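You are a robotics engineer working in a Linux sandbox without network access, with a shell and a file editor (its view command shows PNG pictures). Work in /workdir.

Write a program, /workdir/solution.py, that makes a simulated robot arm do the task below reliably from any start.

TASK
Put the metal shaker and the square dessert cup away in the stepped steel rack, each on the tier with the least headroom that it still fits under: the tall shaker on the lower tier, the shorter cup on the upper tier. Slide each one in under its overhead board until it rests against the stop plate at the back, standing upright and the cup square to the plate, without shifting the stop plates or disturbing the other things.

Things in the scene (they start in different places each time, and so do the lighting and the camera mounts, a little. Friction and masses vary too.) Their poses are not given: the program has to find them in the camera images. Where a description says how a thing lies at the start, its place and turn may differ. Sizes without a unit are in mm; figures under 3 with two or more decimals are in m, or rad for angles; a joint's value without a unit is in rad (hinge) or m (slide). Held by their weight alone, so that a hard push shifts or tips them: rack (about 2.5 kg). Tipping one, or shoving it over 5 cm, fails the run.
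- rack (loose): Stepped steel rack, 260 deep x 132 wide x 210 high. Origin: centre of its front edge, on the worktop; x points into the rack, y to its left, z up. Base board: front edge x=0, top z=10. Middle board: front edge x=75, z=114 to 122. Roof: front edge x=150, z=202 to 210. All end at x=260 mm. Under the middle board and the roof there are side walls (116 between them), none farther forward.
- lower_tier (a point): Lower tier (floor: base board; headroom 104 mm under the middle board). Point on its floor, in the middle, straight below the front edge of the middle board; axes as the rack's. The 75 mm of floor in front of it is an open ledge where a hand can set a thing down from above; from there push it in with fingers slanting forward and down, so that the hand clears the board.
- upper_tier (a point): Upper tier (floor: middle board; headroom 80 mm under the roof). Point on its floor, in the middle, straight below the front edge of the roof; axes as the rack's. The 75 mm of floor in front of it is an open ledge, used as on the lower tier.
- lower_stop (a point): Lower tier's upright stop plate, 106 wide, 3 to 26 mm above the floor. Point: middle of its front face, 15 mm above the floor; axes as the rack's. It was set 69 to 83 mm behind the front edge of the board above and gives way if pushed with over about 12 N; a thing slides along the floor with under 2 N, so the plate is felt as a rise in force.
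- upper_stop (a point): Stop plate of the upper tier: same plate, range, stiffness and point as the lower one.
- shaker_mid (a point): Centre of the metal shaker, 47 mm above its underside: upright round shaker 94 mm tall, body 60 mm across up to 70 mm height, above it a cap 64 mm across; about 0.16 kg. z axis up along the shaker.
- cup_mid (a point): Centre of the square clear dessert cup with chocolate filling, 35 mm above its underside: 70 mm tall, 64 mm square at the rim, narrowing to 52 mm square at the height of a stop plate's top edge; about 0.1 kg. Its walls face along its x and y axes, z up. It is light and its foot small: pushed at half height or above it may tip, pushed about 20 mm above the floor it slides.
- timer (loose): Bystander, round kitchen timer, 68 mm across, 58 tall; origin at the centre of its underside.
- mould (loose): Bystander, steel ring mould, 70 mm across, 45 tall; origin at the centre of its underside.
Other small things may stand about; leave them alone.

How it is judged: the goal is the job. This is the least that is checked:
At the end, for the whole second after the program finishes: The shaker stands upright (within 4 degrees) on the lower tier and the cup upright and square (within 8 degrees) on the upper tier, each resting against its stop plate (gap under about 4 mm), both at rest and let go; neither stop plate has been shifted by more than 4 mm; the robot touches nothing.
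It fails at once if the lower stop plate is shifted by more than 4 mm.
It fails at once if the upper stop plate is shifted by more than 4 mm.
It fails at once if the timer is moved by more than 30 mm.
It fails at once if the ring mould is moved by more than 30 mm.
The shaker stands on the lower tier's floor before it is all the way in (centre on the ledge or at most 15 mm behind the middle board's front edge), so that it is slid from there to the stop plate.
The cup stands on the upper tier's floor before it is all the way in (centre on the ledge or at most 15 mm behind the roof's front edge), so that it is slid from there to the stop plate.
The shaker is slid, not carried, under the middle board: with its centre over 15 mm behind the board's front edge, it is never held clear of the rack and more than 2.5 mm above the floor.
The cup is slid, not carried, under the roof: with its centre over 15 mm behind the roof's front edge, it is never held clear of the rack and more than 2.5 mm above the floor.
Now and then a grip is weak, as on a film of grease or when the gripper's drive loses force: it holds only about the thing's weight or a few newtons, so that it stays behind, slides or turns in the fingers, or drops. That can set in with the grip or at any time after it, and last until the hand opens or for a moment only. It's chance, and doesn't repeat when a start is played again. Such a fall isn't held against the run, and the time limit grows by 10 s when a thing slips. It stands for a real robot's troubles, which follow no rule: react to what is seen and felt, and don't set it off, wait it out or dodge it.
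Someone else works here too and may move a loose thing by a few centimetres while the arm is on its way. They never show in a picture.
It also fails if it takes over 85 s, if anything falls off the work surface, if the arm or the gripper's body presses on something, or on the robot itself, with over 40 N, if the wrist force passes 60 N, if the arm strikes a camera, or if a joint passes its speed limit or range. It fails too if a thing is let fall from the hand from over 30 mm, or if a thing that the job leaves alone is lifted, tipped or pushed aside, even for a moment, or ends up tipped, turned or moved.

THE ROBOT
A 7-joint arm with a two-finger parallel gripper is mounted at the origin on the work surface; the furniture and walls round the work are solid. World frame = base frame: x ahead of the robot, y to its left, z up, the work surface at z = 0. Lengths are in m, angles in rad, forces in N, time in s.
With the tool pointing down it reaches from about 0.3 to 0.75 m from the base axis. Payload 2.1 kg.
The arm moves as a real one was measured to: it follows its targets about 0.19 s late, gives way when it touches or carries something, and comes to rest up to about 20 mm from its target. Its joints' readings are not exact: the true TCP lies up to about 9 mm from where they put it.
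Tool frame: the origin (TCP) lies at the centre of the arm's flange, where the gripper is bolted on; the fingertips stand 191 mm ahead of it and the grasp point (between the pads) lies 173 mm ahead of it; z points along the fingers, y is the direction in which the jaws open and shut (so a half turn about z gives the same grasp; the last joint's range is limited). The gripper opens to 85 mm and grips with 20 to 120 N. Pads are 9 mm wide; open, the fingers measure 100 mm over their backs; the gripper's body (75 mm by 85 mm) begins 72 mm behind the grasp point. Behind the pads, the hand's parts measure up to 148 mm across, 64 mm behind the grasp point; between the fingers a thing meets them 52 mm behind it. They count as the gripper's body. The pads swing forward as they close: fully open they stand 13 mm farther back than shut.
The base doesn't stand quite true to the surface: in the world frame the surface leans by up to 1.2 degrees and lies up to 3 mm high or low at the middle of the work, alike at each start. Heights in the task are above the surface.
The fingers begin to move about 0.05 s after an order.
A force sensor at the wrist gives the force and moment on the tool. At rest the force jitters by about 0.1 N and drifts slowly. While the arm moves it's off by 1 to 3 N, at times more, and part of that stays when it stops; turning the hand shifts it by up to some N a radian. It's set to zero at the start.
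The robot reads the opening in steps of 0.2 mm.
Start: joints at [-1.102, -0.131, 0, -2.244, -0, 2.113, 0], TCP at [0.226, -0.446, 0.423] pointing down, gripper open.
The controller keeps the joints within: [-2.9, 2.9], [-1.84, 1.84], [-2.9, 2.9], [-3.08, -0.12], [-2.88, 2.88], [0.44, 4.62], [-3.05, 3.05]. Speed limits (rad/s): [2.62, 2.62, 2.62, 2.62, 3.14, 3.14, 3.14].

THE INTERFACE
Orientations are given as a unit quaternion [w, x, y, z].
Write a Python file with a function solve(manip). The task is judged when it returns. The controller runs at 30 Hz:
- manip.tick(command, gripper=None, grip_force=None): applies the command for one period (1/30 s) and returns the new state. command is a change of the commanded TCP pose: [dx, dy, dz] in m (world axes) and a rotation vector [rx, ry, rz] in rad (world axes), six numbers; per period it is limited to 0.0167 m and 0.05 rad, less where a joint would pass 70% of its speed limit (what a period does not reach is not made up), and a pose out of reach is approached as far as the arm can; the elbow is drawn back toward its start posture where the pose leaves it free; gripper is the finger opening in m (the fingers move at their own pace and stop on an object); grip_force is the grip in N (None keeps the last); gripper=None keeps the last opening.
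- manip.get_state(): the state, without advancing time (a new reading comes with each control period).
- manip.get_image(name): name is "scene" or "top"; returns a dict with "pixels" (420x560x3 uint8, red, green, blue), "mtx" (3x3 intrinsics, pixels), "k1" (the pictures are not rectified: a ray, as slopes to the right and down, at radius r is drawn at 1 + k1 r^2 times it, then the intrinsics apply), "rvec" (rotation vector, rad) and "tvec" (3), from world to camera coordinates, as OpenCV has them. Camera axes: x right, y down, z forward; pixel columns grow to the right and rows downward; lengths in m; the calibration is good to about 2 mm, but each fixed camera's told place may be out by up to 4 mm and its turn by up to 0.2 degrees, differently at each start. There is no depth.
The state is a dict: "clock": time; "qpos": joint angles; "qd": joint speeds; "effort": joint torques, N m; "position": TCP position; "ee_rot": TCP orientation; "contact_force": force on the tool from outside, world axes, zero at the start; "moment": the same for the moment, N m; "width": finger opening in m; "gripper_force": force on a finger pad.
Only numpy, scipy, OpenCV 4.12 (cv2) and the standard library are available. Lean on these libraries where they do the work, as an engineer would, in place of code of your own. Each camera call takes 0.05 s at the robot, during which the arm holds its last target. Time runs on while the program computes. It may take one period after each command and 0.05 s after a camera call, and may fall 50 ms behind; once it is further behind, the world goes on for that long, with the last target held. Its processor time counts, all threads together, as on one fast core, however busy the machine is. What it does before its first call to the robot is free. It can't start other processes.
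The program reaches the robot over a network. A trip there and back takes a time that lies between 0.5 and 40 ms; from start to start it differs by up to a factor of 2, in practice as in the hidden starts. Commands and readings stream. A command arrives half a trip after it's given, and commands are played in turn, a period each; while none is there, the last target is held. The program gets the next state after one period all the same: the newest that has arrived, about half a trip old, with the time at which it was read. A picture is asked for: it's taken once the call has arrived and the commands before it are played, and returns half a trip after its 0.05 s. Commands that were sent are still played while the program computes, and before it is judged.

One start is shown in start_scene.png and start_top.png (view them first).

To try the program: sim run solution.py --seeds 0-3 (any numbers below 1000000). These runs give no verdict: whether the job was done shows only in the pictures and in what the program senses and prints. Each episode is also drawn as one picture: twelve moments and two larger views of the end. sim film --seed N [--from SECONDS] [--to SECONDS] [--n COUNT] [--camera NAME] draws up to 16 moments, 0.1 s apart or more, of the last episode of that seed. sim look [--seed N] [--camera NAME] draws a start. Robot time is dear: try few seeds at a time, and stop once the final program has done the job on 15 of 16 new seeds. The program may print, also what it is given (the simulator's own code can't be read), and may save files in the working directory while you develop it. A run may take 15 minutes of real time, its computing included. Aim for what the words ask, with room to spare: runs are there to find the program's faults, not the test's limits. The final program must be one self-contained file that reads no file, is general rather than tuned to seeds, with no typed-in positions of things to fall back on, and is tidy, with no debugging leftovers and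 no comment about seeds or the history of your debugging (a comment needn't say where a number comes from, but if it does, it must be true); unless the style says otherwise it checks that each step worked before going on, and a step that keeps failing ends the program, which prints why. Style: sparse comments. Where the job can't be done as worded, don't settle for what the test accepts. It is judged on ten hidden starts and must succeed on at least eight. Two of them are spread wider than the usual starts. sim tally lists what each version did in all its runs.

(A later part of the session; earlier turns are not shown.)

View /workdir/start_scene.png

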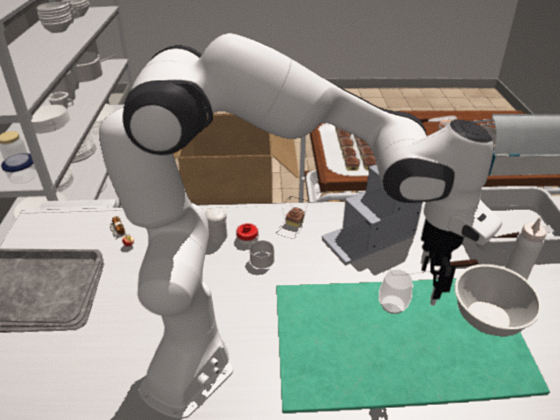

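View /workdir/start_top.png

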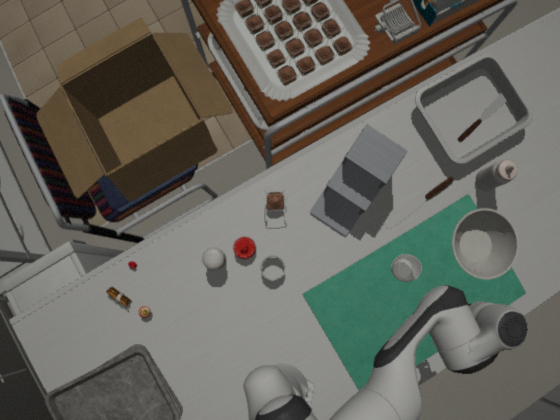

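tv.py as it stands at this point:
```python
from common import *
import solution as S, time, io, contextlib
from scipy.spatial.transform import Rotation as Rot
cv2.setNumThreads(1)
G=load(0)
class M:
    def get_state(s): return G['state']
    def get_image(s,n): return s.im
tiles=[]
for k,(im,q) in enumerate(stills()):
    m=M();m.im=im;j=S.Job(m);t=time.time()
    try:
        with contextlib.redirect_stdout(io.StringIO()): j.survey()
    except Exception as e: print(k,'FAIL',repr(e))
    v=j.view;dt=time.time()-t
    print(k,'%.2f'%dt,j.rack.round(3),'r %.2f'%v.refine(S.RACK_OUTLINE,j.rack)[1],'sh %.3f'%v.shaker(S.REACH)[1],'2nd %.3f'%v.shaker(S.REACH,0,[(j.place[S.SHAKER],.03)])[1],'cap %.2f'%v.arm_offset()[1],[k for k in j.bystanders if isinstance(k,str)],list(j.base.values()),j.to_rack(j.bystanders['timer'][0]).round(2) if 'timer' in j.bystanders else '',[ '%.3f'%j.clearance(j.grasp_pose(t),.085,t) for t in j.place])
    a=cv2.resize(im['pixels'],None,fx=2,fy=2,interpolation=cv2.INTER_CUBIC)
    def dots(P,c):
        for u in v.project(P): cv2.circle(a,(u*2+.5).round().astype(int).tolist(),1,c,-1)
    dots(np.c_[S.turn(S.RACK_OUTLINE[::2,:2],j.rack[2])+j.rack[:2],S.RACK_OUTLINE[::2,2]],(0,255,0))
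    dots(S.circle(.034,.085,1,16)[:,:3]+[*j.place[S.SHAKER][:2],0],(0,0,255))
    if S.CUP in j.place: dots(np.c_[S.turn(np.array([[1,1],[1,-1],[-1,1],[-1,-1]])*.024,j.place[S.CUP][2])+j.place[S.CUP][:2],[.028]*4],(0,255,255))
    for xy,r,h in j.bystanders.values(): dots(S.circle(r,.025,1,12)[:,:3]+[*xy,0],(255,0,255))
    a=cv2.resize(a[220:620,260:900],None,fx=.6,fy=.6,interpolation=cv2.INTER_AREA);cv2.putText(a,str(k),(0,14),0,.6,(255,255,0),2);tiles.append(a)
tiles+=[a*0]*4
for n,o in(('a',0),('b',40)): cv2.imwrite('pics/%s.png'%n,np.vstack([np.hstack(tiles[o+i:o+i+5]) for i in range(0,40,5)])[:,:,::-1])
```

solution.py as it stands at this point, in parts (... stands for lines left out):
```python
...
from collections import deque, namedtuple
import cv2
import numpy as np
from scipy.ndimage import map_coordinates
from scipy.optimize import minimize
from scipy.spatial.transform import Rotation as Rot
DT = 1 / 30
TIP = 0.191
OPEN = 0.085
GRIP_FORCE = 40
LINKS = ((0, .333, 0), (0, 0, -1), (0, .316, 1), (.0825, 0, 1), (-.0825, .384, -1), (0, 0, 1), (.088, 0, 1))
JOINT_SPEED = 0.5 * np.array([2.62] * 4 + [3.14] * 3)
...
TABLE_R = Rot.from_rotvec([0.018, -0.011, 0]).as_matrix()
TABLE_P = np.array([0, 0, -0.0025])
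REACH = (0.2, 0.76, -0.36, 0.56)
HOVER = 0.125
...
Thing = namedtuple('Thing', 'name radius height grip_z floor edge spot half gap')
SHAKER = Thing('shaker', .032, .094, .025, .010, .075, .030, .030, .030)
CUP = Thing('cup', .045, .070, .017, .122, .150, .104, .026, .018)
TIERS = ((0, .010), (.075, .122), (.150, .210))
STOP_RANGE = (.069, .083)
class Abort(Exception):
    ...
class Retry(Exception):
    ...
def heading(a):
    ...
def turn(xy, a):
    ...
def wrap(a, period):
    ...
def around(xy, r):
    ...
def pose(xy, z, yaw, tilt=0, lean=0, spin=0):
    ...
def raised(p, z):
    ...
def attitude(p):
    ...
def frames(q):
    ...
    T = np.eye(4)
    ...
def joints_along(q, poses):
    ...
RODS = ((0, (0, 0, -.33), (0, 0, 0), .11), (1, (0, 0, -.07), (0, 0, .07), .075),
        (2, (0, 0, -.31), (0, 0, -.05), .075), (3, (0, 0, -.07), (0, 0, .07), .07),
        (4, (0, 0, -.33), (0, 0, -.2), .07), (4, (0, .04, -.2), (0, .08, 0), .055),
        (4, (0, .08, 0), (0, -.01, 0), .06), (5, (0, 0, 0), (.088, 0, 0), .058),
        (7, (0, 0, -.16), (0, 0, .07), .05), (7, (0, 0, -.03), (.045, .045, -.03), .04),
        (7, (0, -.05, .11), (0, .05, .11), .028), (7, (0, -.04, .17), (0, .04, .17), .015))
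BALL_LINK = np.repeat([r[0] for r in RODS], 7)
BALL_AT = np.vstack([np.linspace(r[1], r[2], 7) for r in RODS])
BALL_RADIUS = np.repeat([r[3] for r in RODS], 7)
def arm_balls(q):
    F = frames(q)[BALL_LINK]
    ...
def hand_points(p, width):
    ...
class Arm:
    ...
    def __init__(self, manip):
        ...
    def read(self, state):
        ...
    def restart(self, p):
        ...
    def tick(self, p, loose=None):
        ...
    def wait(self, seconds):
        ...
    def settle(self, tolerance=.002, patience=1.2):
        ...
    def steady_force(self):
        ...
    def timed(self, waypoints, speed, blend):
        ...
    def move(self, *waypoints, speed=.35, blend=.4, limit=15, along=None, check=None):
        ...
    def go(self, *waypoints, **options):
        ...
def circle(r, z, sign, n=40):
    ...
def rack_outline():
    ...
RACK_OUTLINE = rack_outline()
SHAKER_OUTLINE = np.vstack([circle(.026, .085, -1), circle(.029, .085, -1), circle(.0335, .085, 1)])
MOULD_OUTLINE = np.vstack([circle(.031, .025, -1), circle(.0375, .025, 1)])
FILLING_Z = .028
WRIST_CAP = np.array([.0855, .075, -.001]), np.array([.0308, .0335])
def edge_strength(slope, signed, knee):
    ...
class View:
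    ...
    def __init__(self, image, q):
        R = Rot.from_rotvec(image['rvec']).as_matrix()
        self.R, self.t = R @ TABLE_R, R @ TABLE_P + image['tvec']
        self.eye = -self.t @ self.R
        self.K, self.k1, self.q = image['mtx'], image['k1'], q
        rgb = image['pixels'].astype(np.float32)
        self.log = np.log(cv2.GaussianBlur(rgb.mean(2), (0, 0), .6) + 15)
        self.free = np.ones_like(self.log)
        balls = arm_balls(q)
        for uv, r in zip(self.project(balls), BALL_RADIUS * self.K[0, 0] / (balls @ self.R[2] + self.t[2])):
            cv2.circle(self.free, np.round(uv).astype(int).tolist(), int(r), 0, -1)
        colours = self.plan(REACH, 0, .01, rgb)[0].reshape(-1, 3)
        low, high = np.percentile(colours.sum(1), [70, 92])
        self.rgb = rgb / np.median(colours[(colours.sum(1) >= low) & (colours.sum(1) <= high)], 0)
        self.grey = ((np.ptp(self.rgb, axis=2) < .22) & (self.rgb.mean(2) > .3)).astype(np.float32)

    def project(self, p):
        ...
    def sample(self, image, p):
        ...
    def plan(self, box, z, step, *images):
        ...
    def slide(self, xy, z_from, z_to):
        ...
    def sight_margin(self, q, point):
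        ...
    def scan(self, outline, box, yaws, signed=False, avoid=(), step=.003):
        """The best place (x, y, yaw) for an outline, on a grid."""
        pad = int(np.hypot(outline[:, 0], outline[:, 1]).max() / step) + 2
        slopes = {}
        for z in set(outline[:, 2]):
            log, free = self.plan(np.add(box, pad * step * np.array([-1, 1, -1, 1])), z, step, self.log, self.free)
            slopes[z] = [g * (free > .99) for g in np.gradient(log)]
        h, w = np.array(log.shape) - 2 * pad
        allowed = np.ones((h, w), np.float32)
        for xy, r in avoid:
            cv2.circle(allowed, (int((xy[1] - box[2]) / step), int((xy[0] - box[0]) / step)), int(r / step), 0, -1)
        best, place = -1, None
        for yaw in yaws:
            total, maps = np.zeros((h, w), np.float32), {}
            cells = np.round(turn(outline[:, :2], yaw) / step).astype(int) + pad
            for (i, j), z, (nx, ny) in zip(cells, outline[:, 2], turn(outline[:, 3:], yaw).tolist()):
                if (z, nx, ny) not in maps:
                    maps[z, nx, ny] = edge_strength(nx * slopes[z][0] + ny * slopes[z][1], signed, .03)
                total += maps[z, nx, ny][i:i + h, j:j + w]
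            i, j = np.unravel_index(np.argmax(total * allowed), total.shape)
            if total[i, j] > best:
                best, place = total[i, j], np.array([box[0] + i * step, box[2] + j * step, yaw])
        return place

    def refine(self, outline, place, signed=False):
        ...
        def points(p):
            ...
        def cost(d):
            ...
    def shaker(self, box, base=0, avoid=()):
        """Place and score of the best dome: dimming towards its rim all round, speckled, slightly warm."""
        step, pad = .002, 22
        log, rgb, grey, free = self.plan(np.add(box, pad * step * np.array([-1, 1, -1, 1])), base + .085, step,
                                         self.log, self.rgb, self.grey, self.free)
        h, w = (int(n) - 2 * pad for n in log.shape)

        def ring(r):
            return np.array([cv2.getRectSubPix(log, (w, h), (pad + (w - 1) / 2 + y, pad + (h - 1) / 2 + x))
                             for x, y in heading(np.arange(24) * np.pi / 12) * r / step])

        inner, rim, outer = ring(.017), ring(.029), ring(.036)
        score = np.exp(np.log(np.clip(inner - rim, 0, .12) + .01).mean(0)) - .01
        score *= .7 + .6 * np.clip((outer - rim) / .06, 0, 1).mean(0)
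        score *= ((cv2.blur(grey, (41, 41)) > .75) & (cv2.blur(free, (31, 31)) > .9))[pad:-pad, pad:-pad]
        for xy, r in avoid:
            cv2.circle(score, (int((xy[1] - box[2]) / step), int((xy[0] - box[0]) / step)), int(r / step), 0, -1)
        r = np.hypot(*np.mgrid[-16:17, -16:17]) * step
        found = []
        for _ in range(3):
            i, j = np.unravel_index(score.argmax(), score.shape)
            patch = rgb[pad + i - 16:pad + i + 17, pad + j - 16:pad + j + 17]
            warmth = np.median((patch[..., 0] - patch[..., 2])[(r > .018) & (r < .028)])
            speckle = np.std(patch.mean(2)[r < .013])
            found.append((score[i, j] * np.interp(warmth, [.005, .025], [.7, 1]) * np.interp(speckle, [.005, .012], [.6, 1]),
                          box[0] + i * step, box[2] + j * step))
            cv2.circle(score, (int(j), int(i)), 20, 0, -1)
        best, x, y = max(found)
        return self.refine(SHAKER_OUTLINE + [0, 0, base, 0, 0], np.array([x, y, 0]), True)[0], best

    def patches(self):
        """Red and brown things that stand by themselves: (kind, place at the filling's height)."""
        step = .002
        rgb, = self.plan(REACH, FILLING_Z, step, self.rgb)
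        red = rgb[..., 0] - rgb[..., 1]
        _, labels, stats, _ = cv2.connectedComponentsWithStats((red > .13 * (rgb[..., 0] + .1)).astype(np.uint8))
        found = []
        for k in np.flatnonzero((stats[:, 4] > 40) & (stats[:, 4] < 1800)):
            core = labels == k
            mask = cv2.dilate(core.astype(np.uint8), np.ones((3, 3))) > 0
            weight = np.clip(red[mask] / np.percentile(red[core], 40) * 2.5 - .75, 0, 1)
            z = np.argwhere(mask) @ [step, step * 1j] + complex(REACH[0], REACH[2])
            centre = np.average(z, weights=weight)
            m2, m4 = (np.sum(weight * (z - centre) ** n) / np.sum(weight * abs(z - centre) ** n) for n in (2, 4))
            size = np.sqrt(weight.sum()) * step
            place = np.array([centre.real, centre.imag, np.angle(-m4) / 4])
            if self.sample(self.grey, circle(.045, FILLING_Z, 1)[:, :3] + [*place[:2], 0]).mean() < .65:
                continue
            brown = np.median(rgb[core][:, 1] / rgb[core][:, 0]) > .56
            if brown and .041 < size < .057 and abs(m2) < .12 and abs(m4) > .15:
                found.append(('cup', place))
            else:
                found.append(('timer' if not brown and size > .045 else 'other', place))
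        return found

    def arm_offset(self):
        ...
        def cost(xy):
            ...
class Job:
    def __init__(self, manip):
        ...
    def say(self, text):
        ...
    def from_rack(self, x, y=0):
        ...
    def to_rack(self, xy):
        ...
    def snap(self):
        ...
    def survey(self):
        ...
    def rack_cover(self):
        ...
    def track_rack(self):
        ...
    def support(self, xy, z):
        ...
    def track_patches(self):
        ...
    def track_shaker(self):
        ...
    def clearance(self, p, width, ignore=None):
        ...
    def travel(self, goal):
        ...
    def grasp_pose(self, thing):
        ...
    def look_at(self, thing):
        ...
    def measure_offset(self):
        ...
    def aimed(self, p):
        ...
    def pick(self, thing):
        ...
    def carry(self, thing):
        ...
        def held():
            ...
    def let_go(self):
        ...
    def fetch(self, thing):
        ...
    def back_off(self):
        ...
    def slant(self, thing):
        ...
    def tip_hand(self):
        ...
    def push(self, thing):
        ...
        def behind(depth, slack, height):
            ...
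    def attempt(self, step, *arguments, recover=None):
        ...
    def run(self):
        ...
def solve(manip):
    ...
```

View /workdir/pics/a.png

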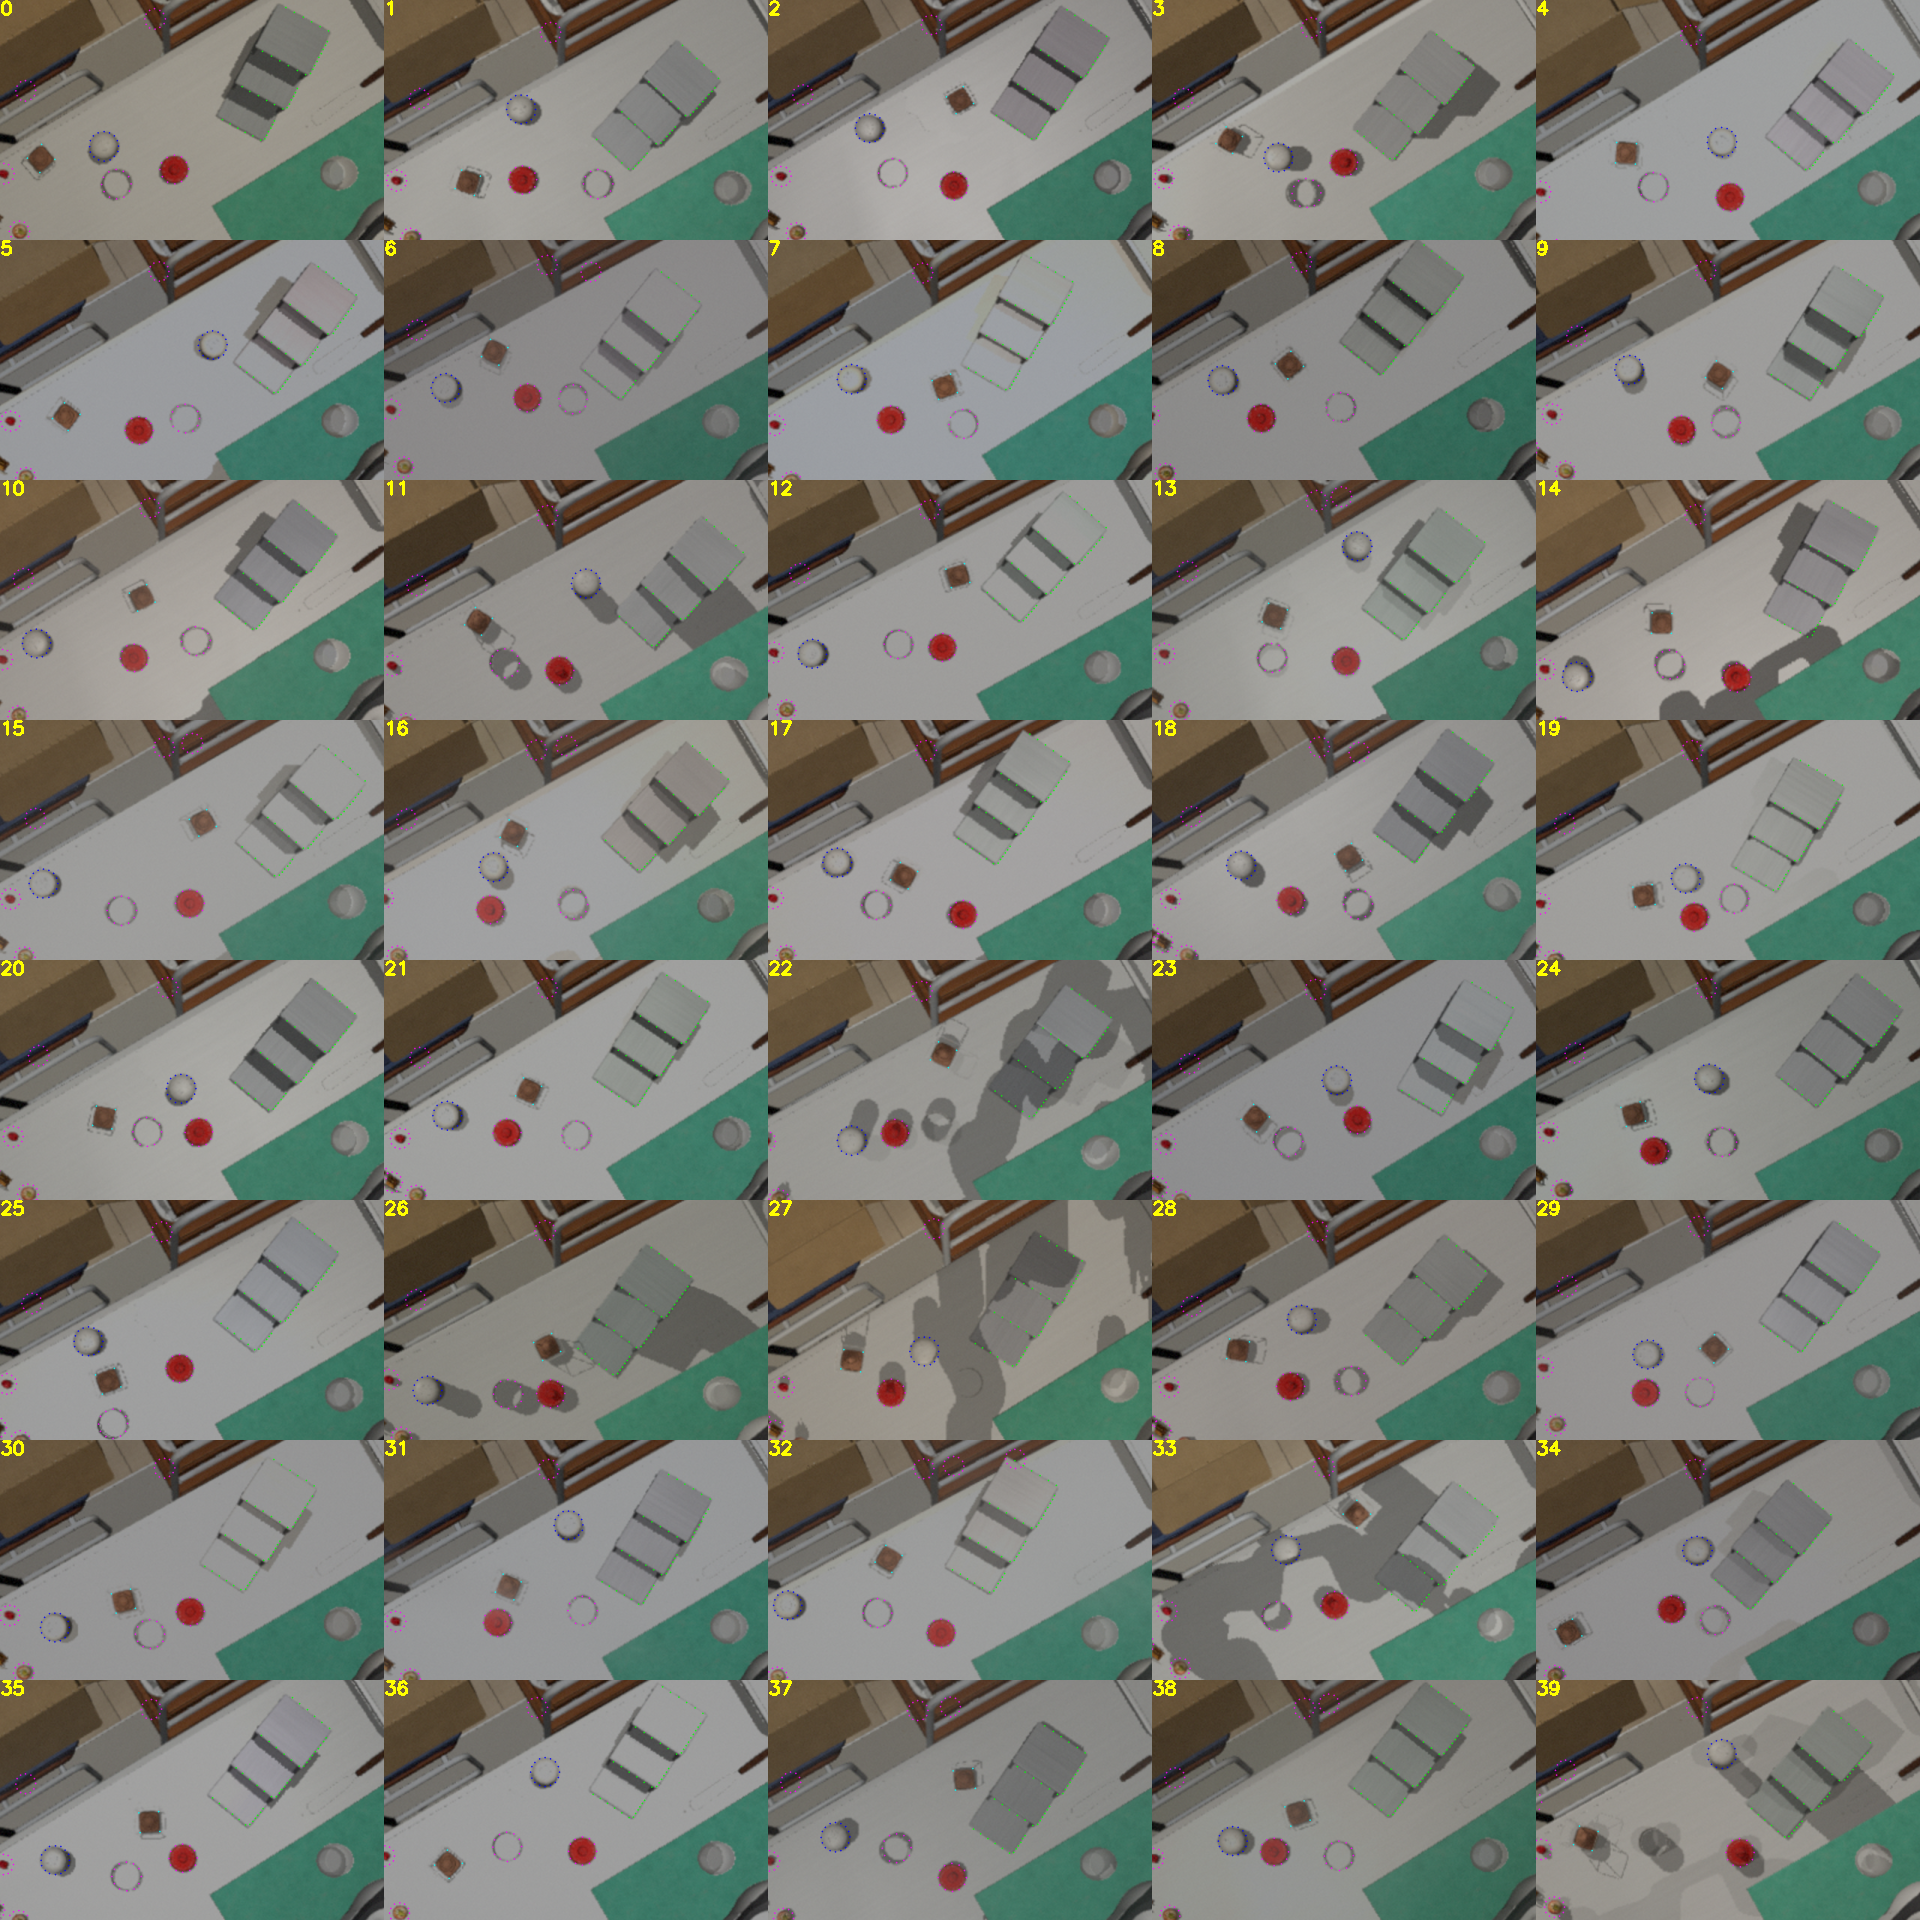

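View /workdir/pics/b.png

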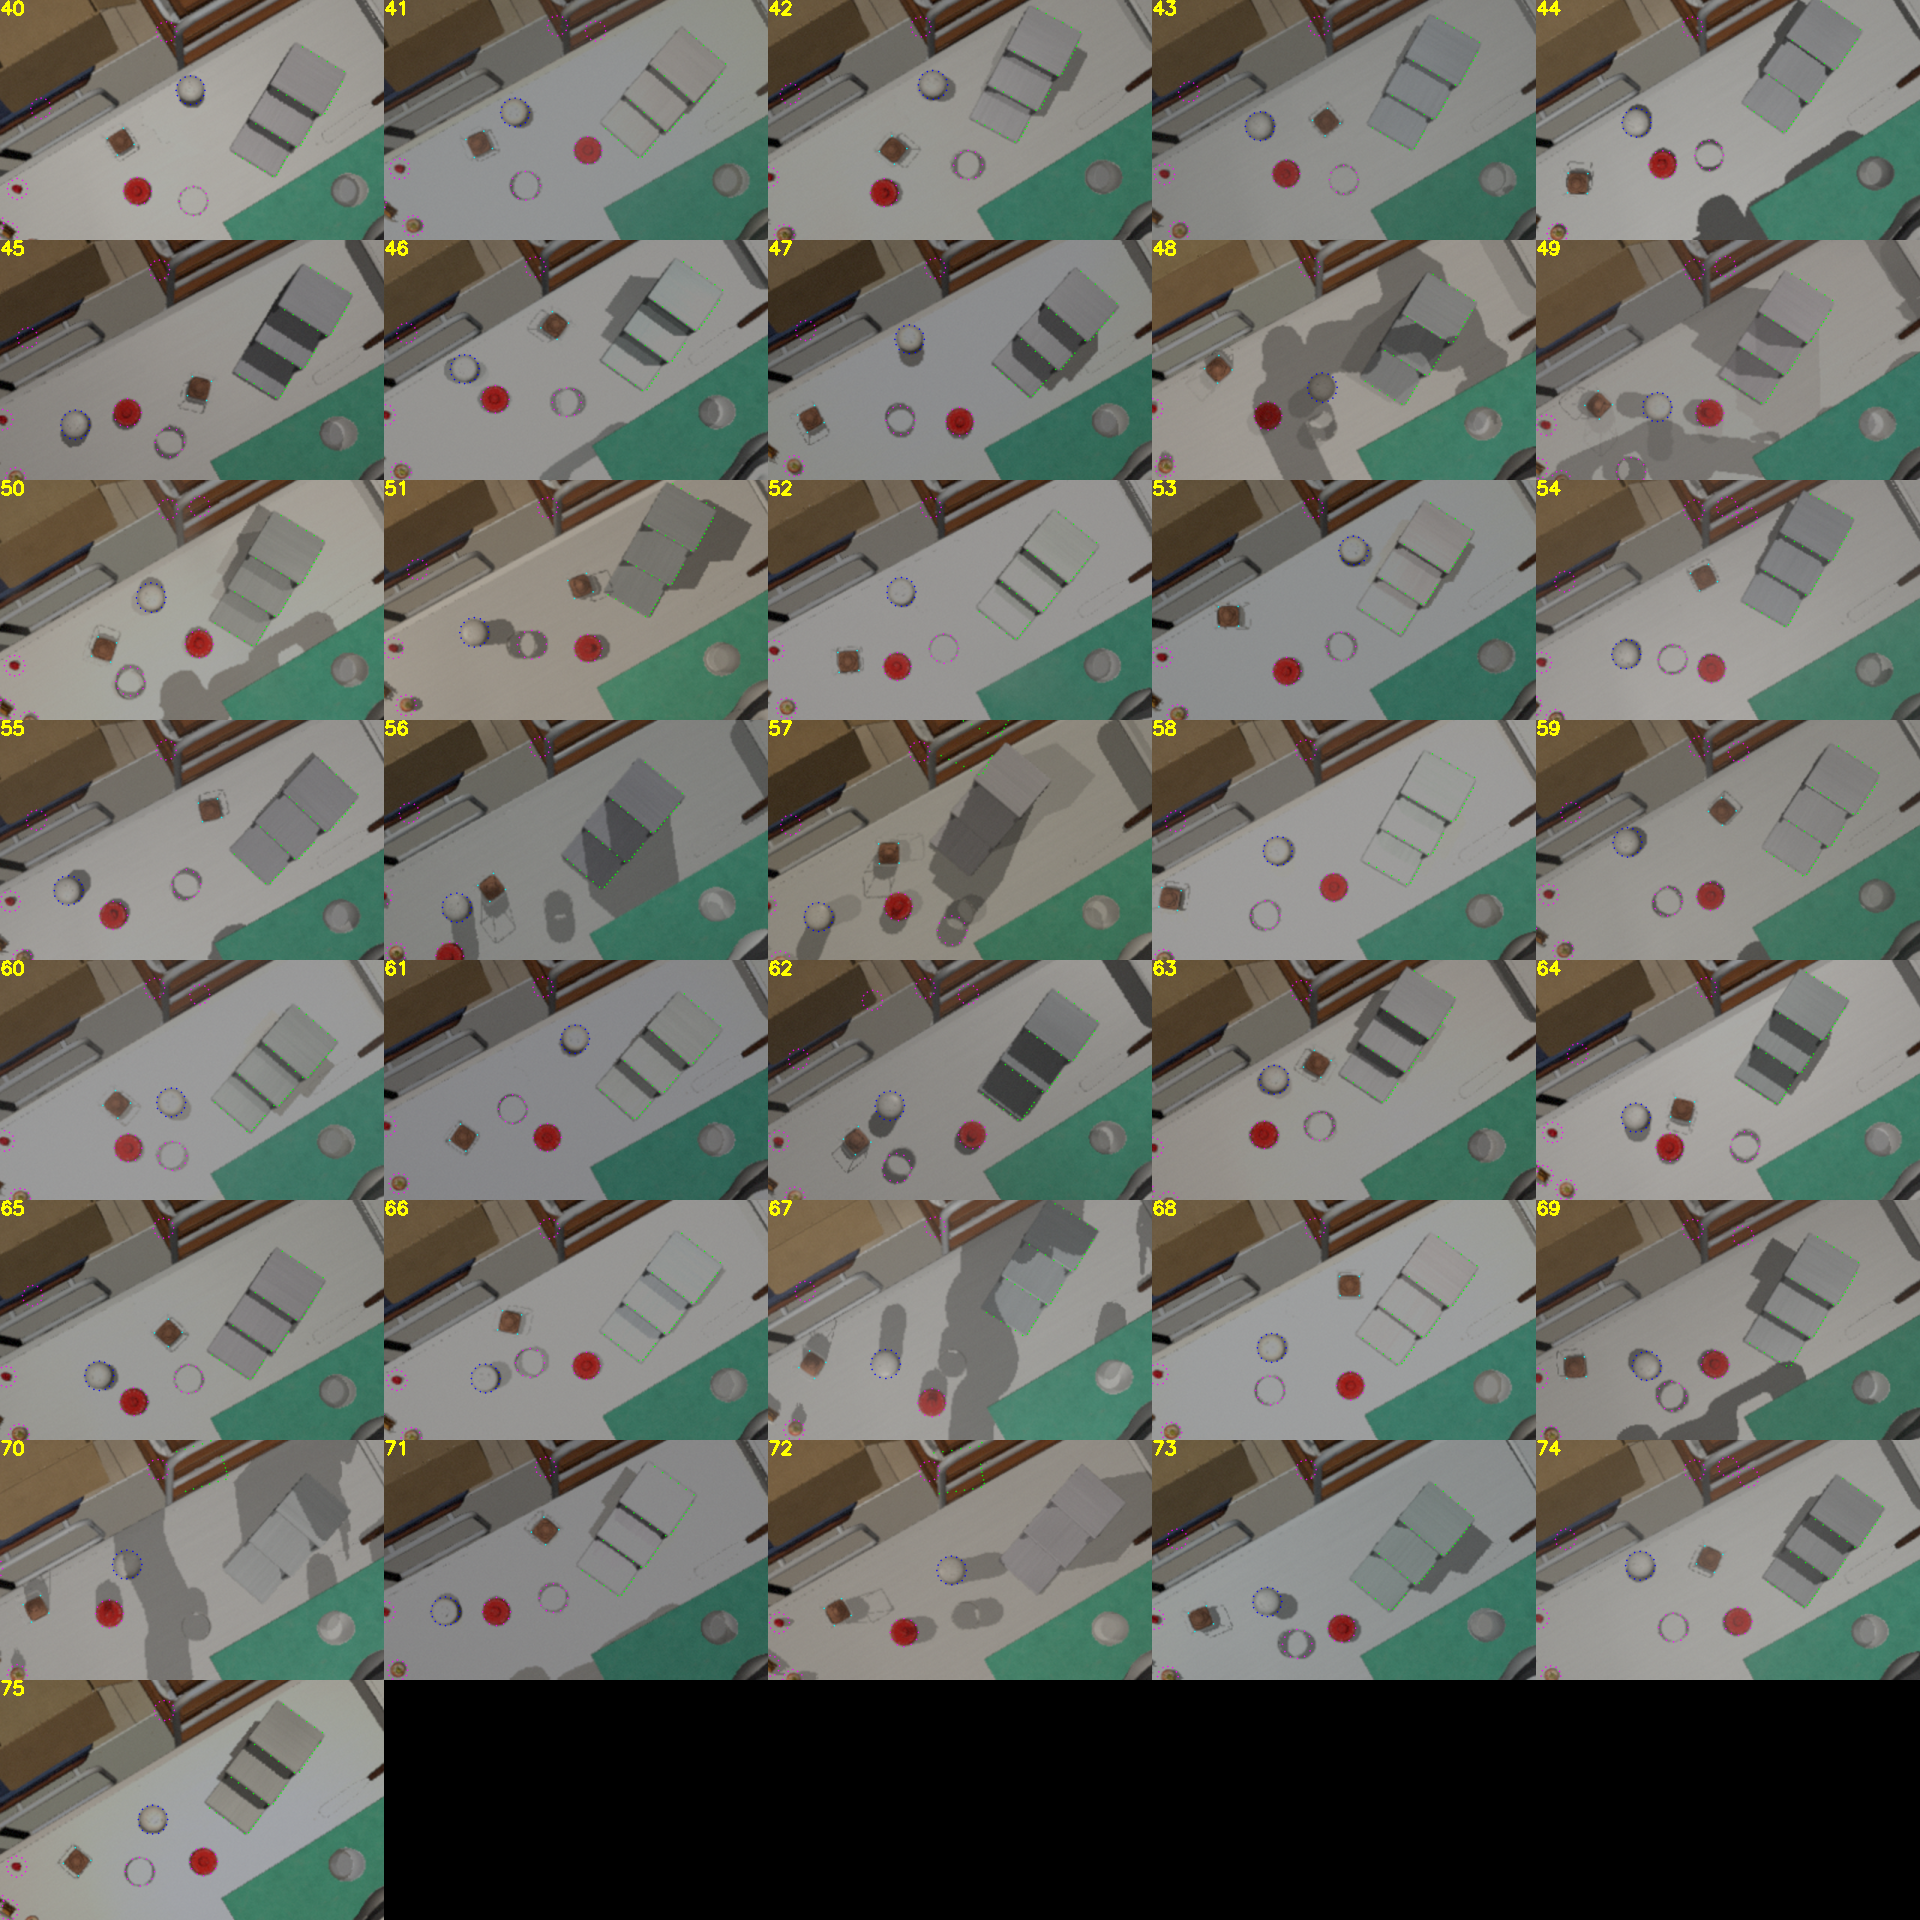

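```bash
cd /workdir; python3 - <<'E'
s=open('solution.py').read()
s=s.replace("""            log, free = self.plan(np.add(box, pad * step * np.array([-1, 1, -1, 1])), z, step, self.log, self.free)
""","""            log, free = self.plan(np.add(box, pad * step * np.array([-1, 1, -1, 1])), z, step, self.log, self.plain)
""")
s=s.replace("""        self.grey = ((np.ptp(self.rgb, axis=2) < .22) & (self.rgb.mean(2) > .3)).astype(np.float32)
""","""        r, g, b = cv2.split(self.rgb)
        top, bottom = np.maximum(np.maximum(r, g), b), np.minimum(np.minimum(r, g), b)
        self.grey = ((top - bottom < .05 + .2 * top) & (top > .15)).astype(np.float32)
        self.plain = self.free * (cv2.blur(self.grey, (11, 11)) > .7)
""")
s=s.replace("""        def ring(r):
            return np.array([cv2.getRectSubPix(log, (w, h), (pad + (w - 1) / 2 + y, pad + (h - 1) / 2 + x))
                             for x, y in heading(np.arange(24) * np.pi / 12) * r / step])

        inner, rim, outer = ring(.017), ring(.029), ring(.036)
        score = np.exp(np.log(np.clip(inner - rim, 0, .12) + .01).mean(0)) - .01
        score *= .7 + .6 * np.clip((outer - rim) / .06, 0, 1).mean(0)
""","""        dimming, outlined = 0, 0
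        for x, y in heading(np.arange(24) * np.pi / 12) / step:
            inner, rim, outer = (cv2.getRectSubPix(log, (w, h), (pad + (w - 1) / 2 + r * y, pad + (h - 1) / 2 + r * x))
                                 for r in (.017, .029, .036))
            dimming += np.log(np.clip(inner - rim, 0, .12) + .01) / 24
            outlined += np.clip((outer - rim) / .06, 0, 1) / 24
        score = (np.exp(dimming) - .01) * (.7 + .6 * outlined)
""")
s=s.replace("""            found.append((score[i, j] * np.interp(warmth, [.005, .025], [.7, 1]) * np.interp(speckle, [.005, .012], [.6, 1]),
""","""            uneven = np.median(np.abs(np.diff(np.log(patch.mean(2) + .1), 2, axis=0)) [r[1:-1] < .026] ** 2) ** .5
            bend = np.percentile(np.abs(cv2.Laplacian(np.log(patch.mean(2) + .1), -1, ksize=3))[r < .024], 90)
            self.dbg.append((score[i, j], warmth, speckle, bend, patch.mean(2)[r < .02].mean()))
            found.append((score[i, j] * np.interp(warmth, [.005, .025], [.7, 1]) * np.interp(speckle, [.005, .012], [.6, 1]),
""")
s=s.replace("        found = []\n        for _ in range(3):","        found = []\n        self.dbg = []\n        for _ in range(3):")
s=s.replace("mean() < .65:\n                continue","mean() < .65 or abs(m2) > .7:\n                continue")
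open('solution.py','w').write(s)
s=open('tv.py').read()
s=s.replace('time.time()','time.process_time()')
i=s.index("    print(k,'%.2f'%dt");j=s.index("\n",i)
s=s[:i]+"    v.shaker(S.REACH);print(k,'%.2f'%dt,j.rack.round(2),'r %.2f'%v.refine(S.RACK_OUTLINE,j.rack)[1],*[(np.array(d)*[1000,1000,1000,100,100]).astype(int) for d in v.dbg])"+s[j:]
open('tv.py','w').write(s)
E
OMP_NUM_THREADS=1 python3 tv.py
```

```text
0 0.93 [ 0.46 -0.13 -0.52] r 0.75 [134  36  24   9  96] [104   0   4   6  99] [ 80  45 166  80  63]
1 0.84 [ 0.44 -0.08 -0.74] r 0.66 [132  30  38  12  94] [97  0  5  4 98] [83  1  9  8 77]
2 0.78 [ 0.48 -0.13 -0.6 ] r 0.73 [155  28  30  12  91] [113   0   9  11  70] [ 72   0   4   2 103]
3 0.90 [ 0.44 -0.07 -0.73] r 0.61 [139  30  32   9  97] [128   5   4  27  97] [ 77  12 197  83  62]
4 0.90 [ 0.43 -0.15 -0.72] r 0.65 [136  44  22   9  99] [93 23  4  8 80] [ 71  38 128  66  65]
5 0.94 [ 0.46 -0.16 -0.67] r 0.68 [121  86  15   8  98] [ 73  44 132  70  64] [ 68  42 124  57  63]
6 0.91 [ 0.44 -0.07 -0.65] r 0.59 [104  23  15   9  98] [ 70  36 129  56  64] [70 35 61 72 66]
7 0.85 [ 0.46 -0.07 -0.55] r 0.60 [115 130  15   8  98] [ 76  49 157  70  62] [ 73  52 132  59  63]
8 0.96 [ 0.5  -0.07 -0.7 ] r 0.71 [155  54  22  13  98] [ 70  35 119  71  62] [70 29 25 72 60]
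9 0.81 [ 0.45 -0.13 -0.58] r 0.66 [124  57  10   9  99] [ 82   1   3   5 100] [ 74  44 139  74  63]
10 0.85 [ 0.46 -0.13 -0.71] r 0.72 [135  30  33   9  94] [105  49  53  58  61] [ 95  -1   4   3 103]
11 0.82 [ 0.45 -0.14 -0.73] r 0.63 [104  30  17   8 100] [ 69  35 170  67  69] [ 66  25 193  76  67]
12 0.88 [ 0.5  -0.11 -0.71] r 0.65 [142  39  16  11  97] [ 70  40 118  71  64] [ 68   0   2   3 100]
13 0.91 [ 0.43 -0.09 -0.69] r 0.65 [146  28  26  11  93] [107   0   4   7 101] [103  47  43  64  59]
14 0.90 [ 0.45 -0.14 -0.53] r 0.72 [116  31  37  12 100] [109   0   3  11 103] [ 87 -12   5  12  82]
15 0.88 [ 0.45 -0.15 -0.73] r 0.60 [113  27  17   7  98] [89 64 36 61 59] [ 86   0   3   4 100]
16 0.88 [ 0.47 -0.11 -0.77] r 0.65 [140  91  19  10  97] [109  10   2  10 100] [96 55 38 53 60]
17 0.91 [ 0.48 -0.04 -0.64] r 0.68 [136  57  16  10  96] [116   2   2   6 100] [ 72  38 136  66  62]
18 0.91 [ 0.48 -0.13 -0.64] r 0.73 [139  25  46  13  95] [131   0   4  14  99] [104  47  56  63  61]
19 0.82 [ 0.41 -0.07 -0.55] r 0.65 [141  27   5   8  99] [ 98   0   3   4 100] [85  3  4  8 74]
20 0.85 [ 0.47 -0.15 -0.7 ] r 0.70 [142  29  34   9  95] [ 71  40 138  57  62] [70 39 95 56 65]
21 0.92 [ 0.47 -0.1  -0.59] r 0.71 [128  51  18  11  98] [89 11  6  8 73] [ 73  39 138  66  63]
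22 0.82 [ 0.45 -0.13 -0.65] r 0.62 [116  31  19   8 100] [78  3 41 26 88] [ 67  46 104  59  70]
23 0.82 [ 0.45 -0.19 -0.56] r 0.65 [132  59  18  10  98] [113   2   3  12 100] [ 73  37 121  61  63]
24 0.83 [ 0.48 -0.18 -0.67] r 0.63 [142  32  37  12  93] [95  4  5  5 98] [ 91 -10   8  10  73]
25 0.89 [ 0.47 -0.11 -0.68] r 0.62 [143  55  16  14  95] [96 13  5 11 77] [ 83  42 156  70  58]
26 0.88 [ 0.41 -0.05 -0.65] r 0.59 [ 89  31  20  11 100] [ 77  28 176  76  68] [ 68  41 164  66  68]
27 0.79 [ 0.42 -0.08 -0.55] r 0.58 [108  33  18   8 102] [62 50 95 47 74] [60  3 83 28 92]
28 0.88 [ 0.44 -0.09 -0.73] r 0.59 [147  31  18  10  98] [122   1   5  21  99] [ 77  17 153  72  64]
29 0.86 [ 0.46 -0.13 -0.65] r 0.69 [151  29   8  10  98] [105  40  41  78  60] [100  -1   3   9  82]
30 0.81 [ 0.46 -0.08 -0.59] r 0.58 [91 36 14  7 98] [81 29  4  7 81] [ 75  41 110  69  65]
31 0.90 [ 0.43 -0.11 -0.56] r 0.63 [119  44  12   8  99] [100  46  91  52  59] [86 17  3  7 84]
32 0.87 [ 0.46 -0.03 -0.55] r 0.64 [114  76  16  10  97] [102  50  30  62  64] [ 74  40 114  48  66]
33 0.86 [ 0.42 -0.13 -0.7 ] r 0.57 [114  29  21  21 103] [ 72  -3  70  15 100] [67 18 33 63 70]
34 0.92 [ 0.42 -0.01 -0.72] r 0.67 [142  59  21  10  97] [112   4   3   6 100] [ 71  34 124  72  62]
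35 0.87 [ 0.48 -0.09 -0.7 ] r 0.67 [149  32  17  14  95] [110   3   5  11  76] [97 46 45 49 58]
36 0.85 [ 0.49 -0.09 -0.6 ] r 0.61 [123  40  10   8  99] [ 73  29 166  75  61] [ 70  39 129  67  64]
37 0.81 [ 0.41 -0.08 -0.61] r 0.62 [122  26  28  11  98] [120   0   4  11 101] [108  45  53  61  65]
38 0.90 [ 0.5  -0.07 -0.68] r 0.66 [141  43  19  10  95] [ 88 -13   5  10  76] [ 85  -3   4   5 100]
39 0.88 [ 0.45 -0.1  -0.72] r 0.60 [ 93  31  14   9 100] [ 74  32 169  74  67] [ 68  45 158  69  68]
40 0.84 [ 0.4  -0.15 -0.54] r 0.69 [146  30  19  13  93] [ 77  33 164  67  59] [ 70  37 133  58  62]
41 0.83 [ 0.45 -0.11 -0.73] r 0.64 [136 109  14   9  97] [105  49  68  72  60] [100  31   4  10  76]
42 0.84 [ 0.48 -0.09 -0.51] r 0.65 [133  42  19   9  95] [115   9   3  10  99] [ 79  13 176  77  59]
43 0.86 [ 0.46 -0.12 -0.54] r 0.67 [153  28  21   8  95] [90 -7  7  8 83] [ 71  35 132  64  62]
44 0.94 [ 0.51 -0.09 -0.64] r 0.65 [133  28  19   8  98] [120   0   4   6 101] [85  0 10 17 78]
45 0.76 [ 0.44 -0.16 -0.57] r 0.78 [133  32  32  11  94] [111   0   6  14  98] [ 72  34 152  73  61]
46 0.58 [ 0.46 -0.12 -0.65] r 0.66 [126  14   8  13  99] [108  -1  10  10  98] [ 74  42 129  69  63]
47 0.59 [ 0.45 -0.13 -0.74] r 0.72 [140  87  25  13  96] [129   4   4  15 100] [ 65  41 114  80  62]
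48 0.84 [ 0.43 -0.1  -0.57] r 0.67 [126  32  20  11  69] [ 74   3 114  23  85] [67 20 90 53 71]
49 0.92 [ 0.43 -0.04 -0.59] r 0.59 [124  27  11   7 101] [114  25  55  54  64] [ 79 -21   7  19  91]
50 0.83 [ 0.42 -0.1  -0.55] r 0.65 [133  50  16   8  99] [117 -17   2   9 101] [ 69  21 111  60  67]
51 0.81 [ 0.49 -0.13 -0.54] r 0.62 [124   6  17  27  95] [123  36  26   9 100] [106  61  73  68  66]
52 0.87 [ 0.45 -0.09 -0.69] r 0.64 [144  37  20  10  98] [ 73  20 174  79  60] [70  8  6  9 76]
53 0.78 [ 0.45 -0.09 -0.59] r 0.65 [116  86  23  11  98] [ 98   1   3   5 100] [ 79  41 139  81  63]
54 0.70 [ 0.47 -0.09 -0.54] r 0.70 [147  27  30  10  96] [104  46  57  57  62] [88 -9  9 11 78]
55 0.92 [ 0.44 -0.14 -0.77] r 0.67 [134  28  26  13  95] [127   0   3  14 100] [108  50  37  64  63]
56 0.60 [ 0.43 -0.02 -0.72] r 0.66 [ 82  29  28  10 100] [ 74  31 175  73  68] [ 72  36 153  64  71]
57 0.65 [ 0.46  0.02 -0.72] r 0.53 [ 92  33  17  11 100] [ 75  32 193  75  64] [ 70  34 130  59  69]
58 0.62 [ 0.42 -0.11 -0.53] r 0.61 [142  77  11   9  98] [94 47 52 66 60] [ 85   3   3   4 100]
59 0.57 [ 0.45 -0.14 -0.6 ] r 0.58 [121  30  29  13  95] [112   0   3   6 102] [103  50  51  72  63]
60 0.55 [ 0.42 -0.1  -0.74] r 0.65 [145  69  11   7  99] [108  44  55  66  63] [ 97   1   3   6 100]
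61 1.10 [ 0.45 -0.1  -0.74] r 0.63 [145  86  18  13  98] [ 71   0   4   4 100] [ 71  39 110  71  62]
62 0.55 [ 0.44 -0.1  -0.65] r 0.77 [131   2   6  29  95] [125  29  27  10  99] [113  42  46  72  61]
63 0.73 [ 0.48 -0.05 -0.6 ] r 0.69 [140  56  24  10  96] [ 94  -5   3   6 100] [ 71  44 143  75  61]
64 0.53 [ 0.48 -0.07 -0.58] r 0.74 [148  29  23   9  95] [ 99   1   3  12 100] [ 69  29 144  68  60]
65 0.75 [ 0.39 -0.09 -0.59] r 0.71 [150  39  17  10  95] [104   3   4  10  77] [ 73  21 152  78  60]
66 0.66 [ 0.44 -0.11 -0.66] r 0.59 [104   1   3   8 100] [89 12 18  9 99] [ 73  43 126  73  65]
67 0.57 [ 0.5  -0.11 -0.58] r 0.56 [101  57  31  54  74] [ 83  26  23   6 102] [64 32 67 50 72]
68 0.58 [ 0.43 -0.09 -0.65] r 0.61 [143  99  10   9  98] [95 38 11  9 83] [ 73  41 169  75  62]
69 1.28 [ 0.42 -0.1  -0.57] r 0.66 [135  31  31   9 100] [108   2   4  13 103] [100  56  44  65  64]
70 0.57 [ 0.44 -0.13 -0.72] r 0.49 [102  29  84  17  82] [63 45 87 53 76] [ 59   0  50  13 100]
71 0.64 [ 0.45 -0.06 -0.63] r 0.61 [108  28  35   9  98] [ 94   1   4   5 100] [ 66  39 112  67  64]
72 0.63 [ 0.46 -0.15 -0.73] r 0.51 [111  34  19   9  99] [ 72  34 152  67  72] [ 66  46 137  61  72]
73 0.66 [ 0.42 -0.07 -0.71] r 0.59 [140  25  21   9  98] [128   0   4  19  99] [ 74  67 119  71  66]
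74 0.66 [ 0.42 -0.14 -0.62] r 0.72 [134  26  14   8  96] [99 48 38 55 64] [ 84   0   3   4 101]
75 0.67 [ 0.46 -0.09 -0.64] r 0.76 [155 120  19  13  95] [ 98  -6   3   3 100] [ 75  65 148  71  61]
```

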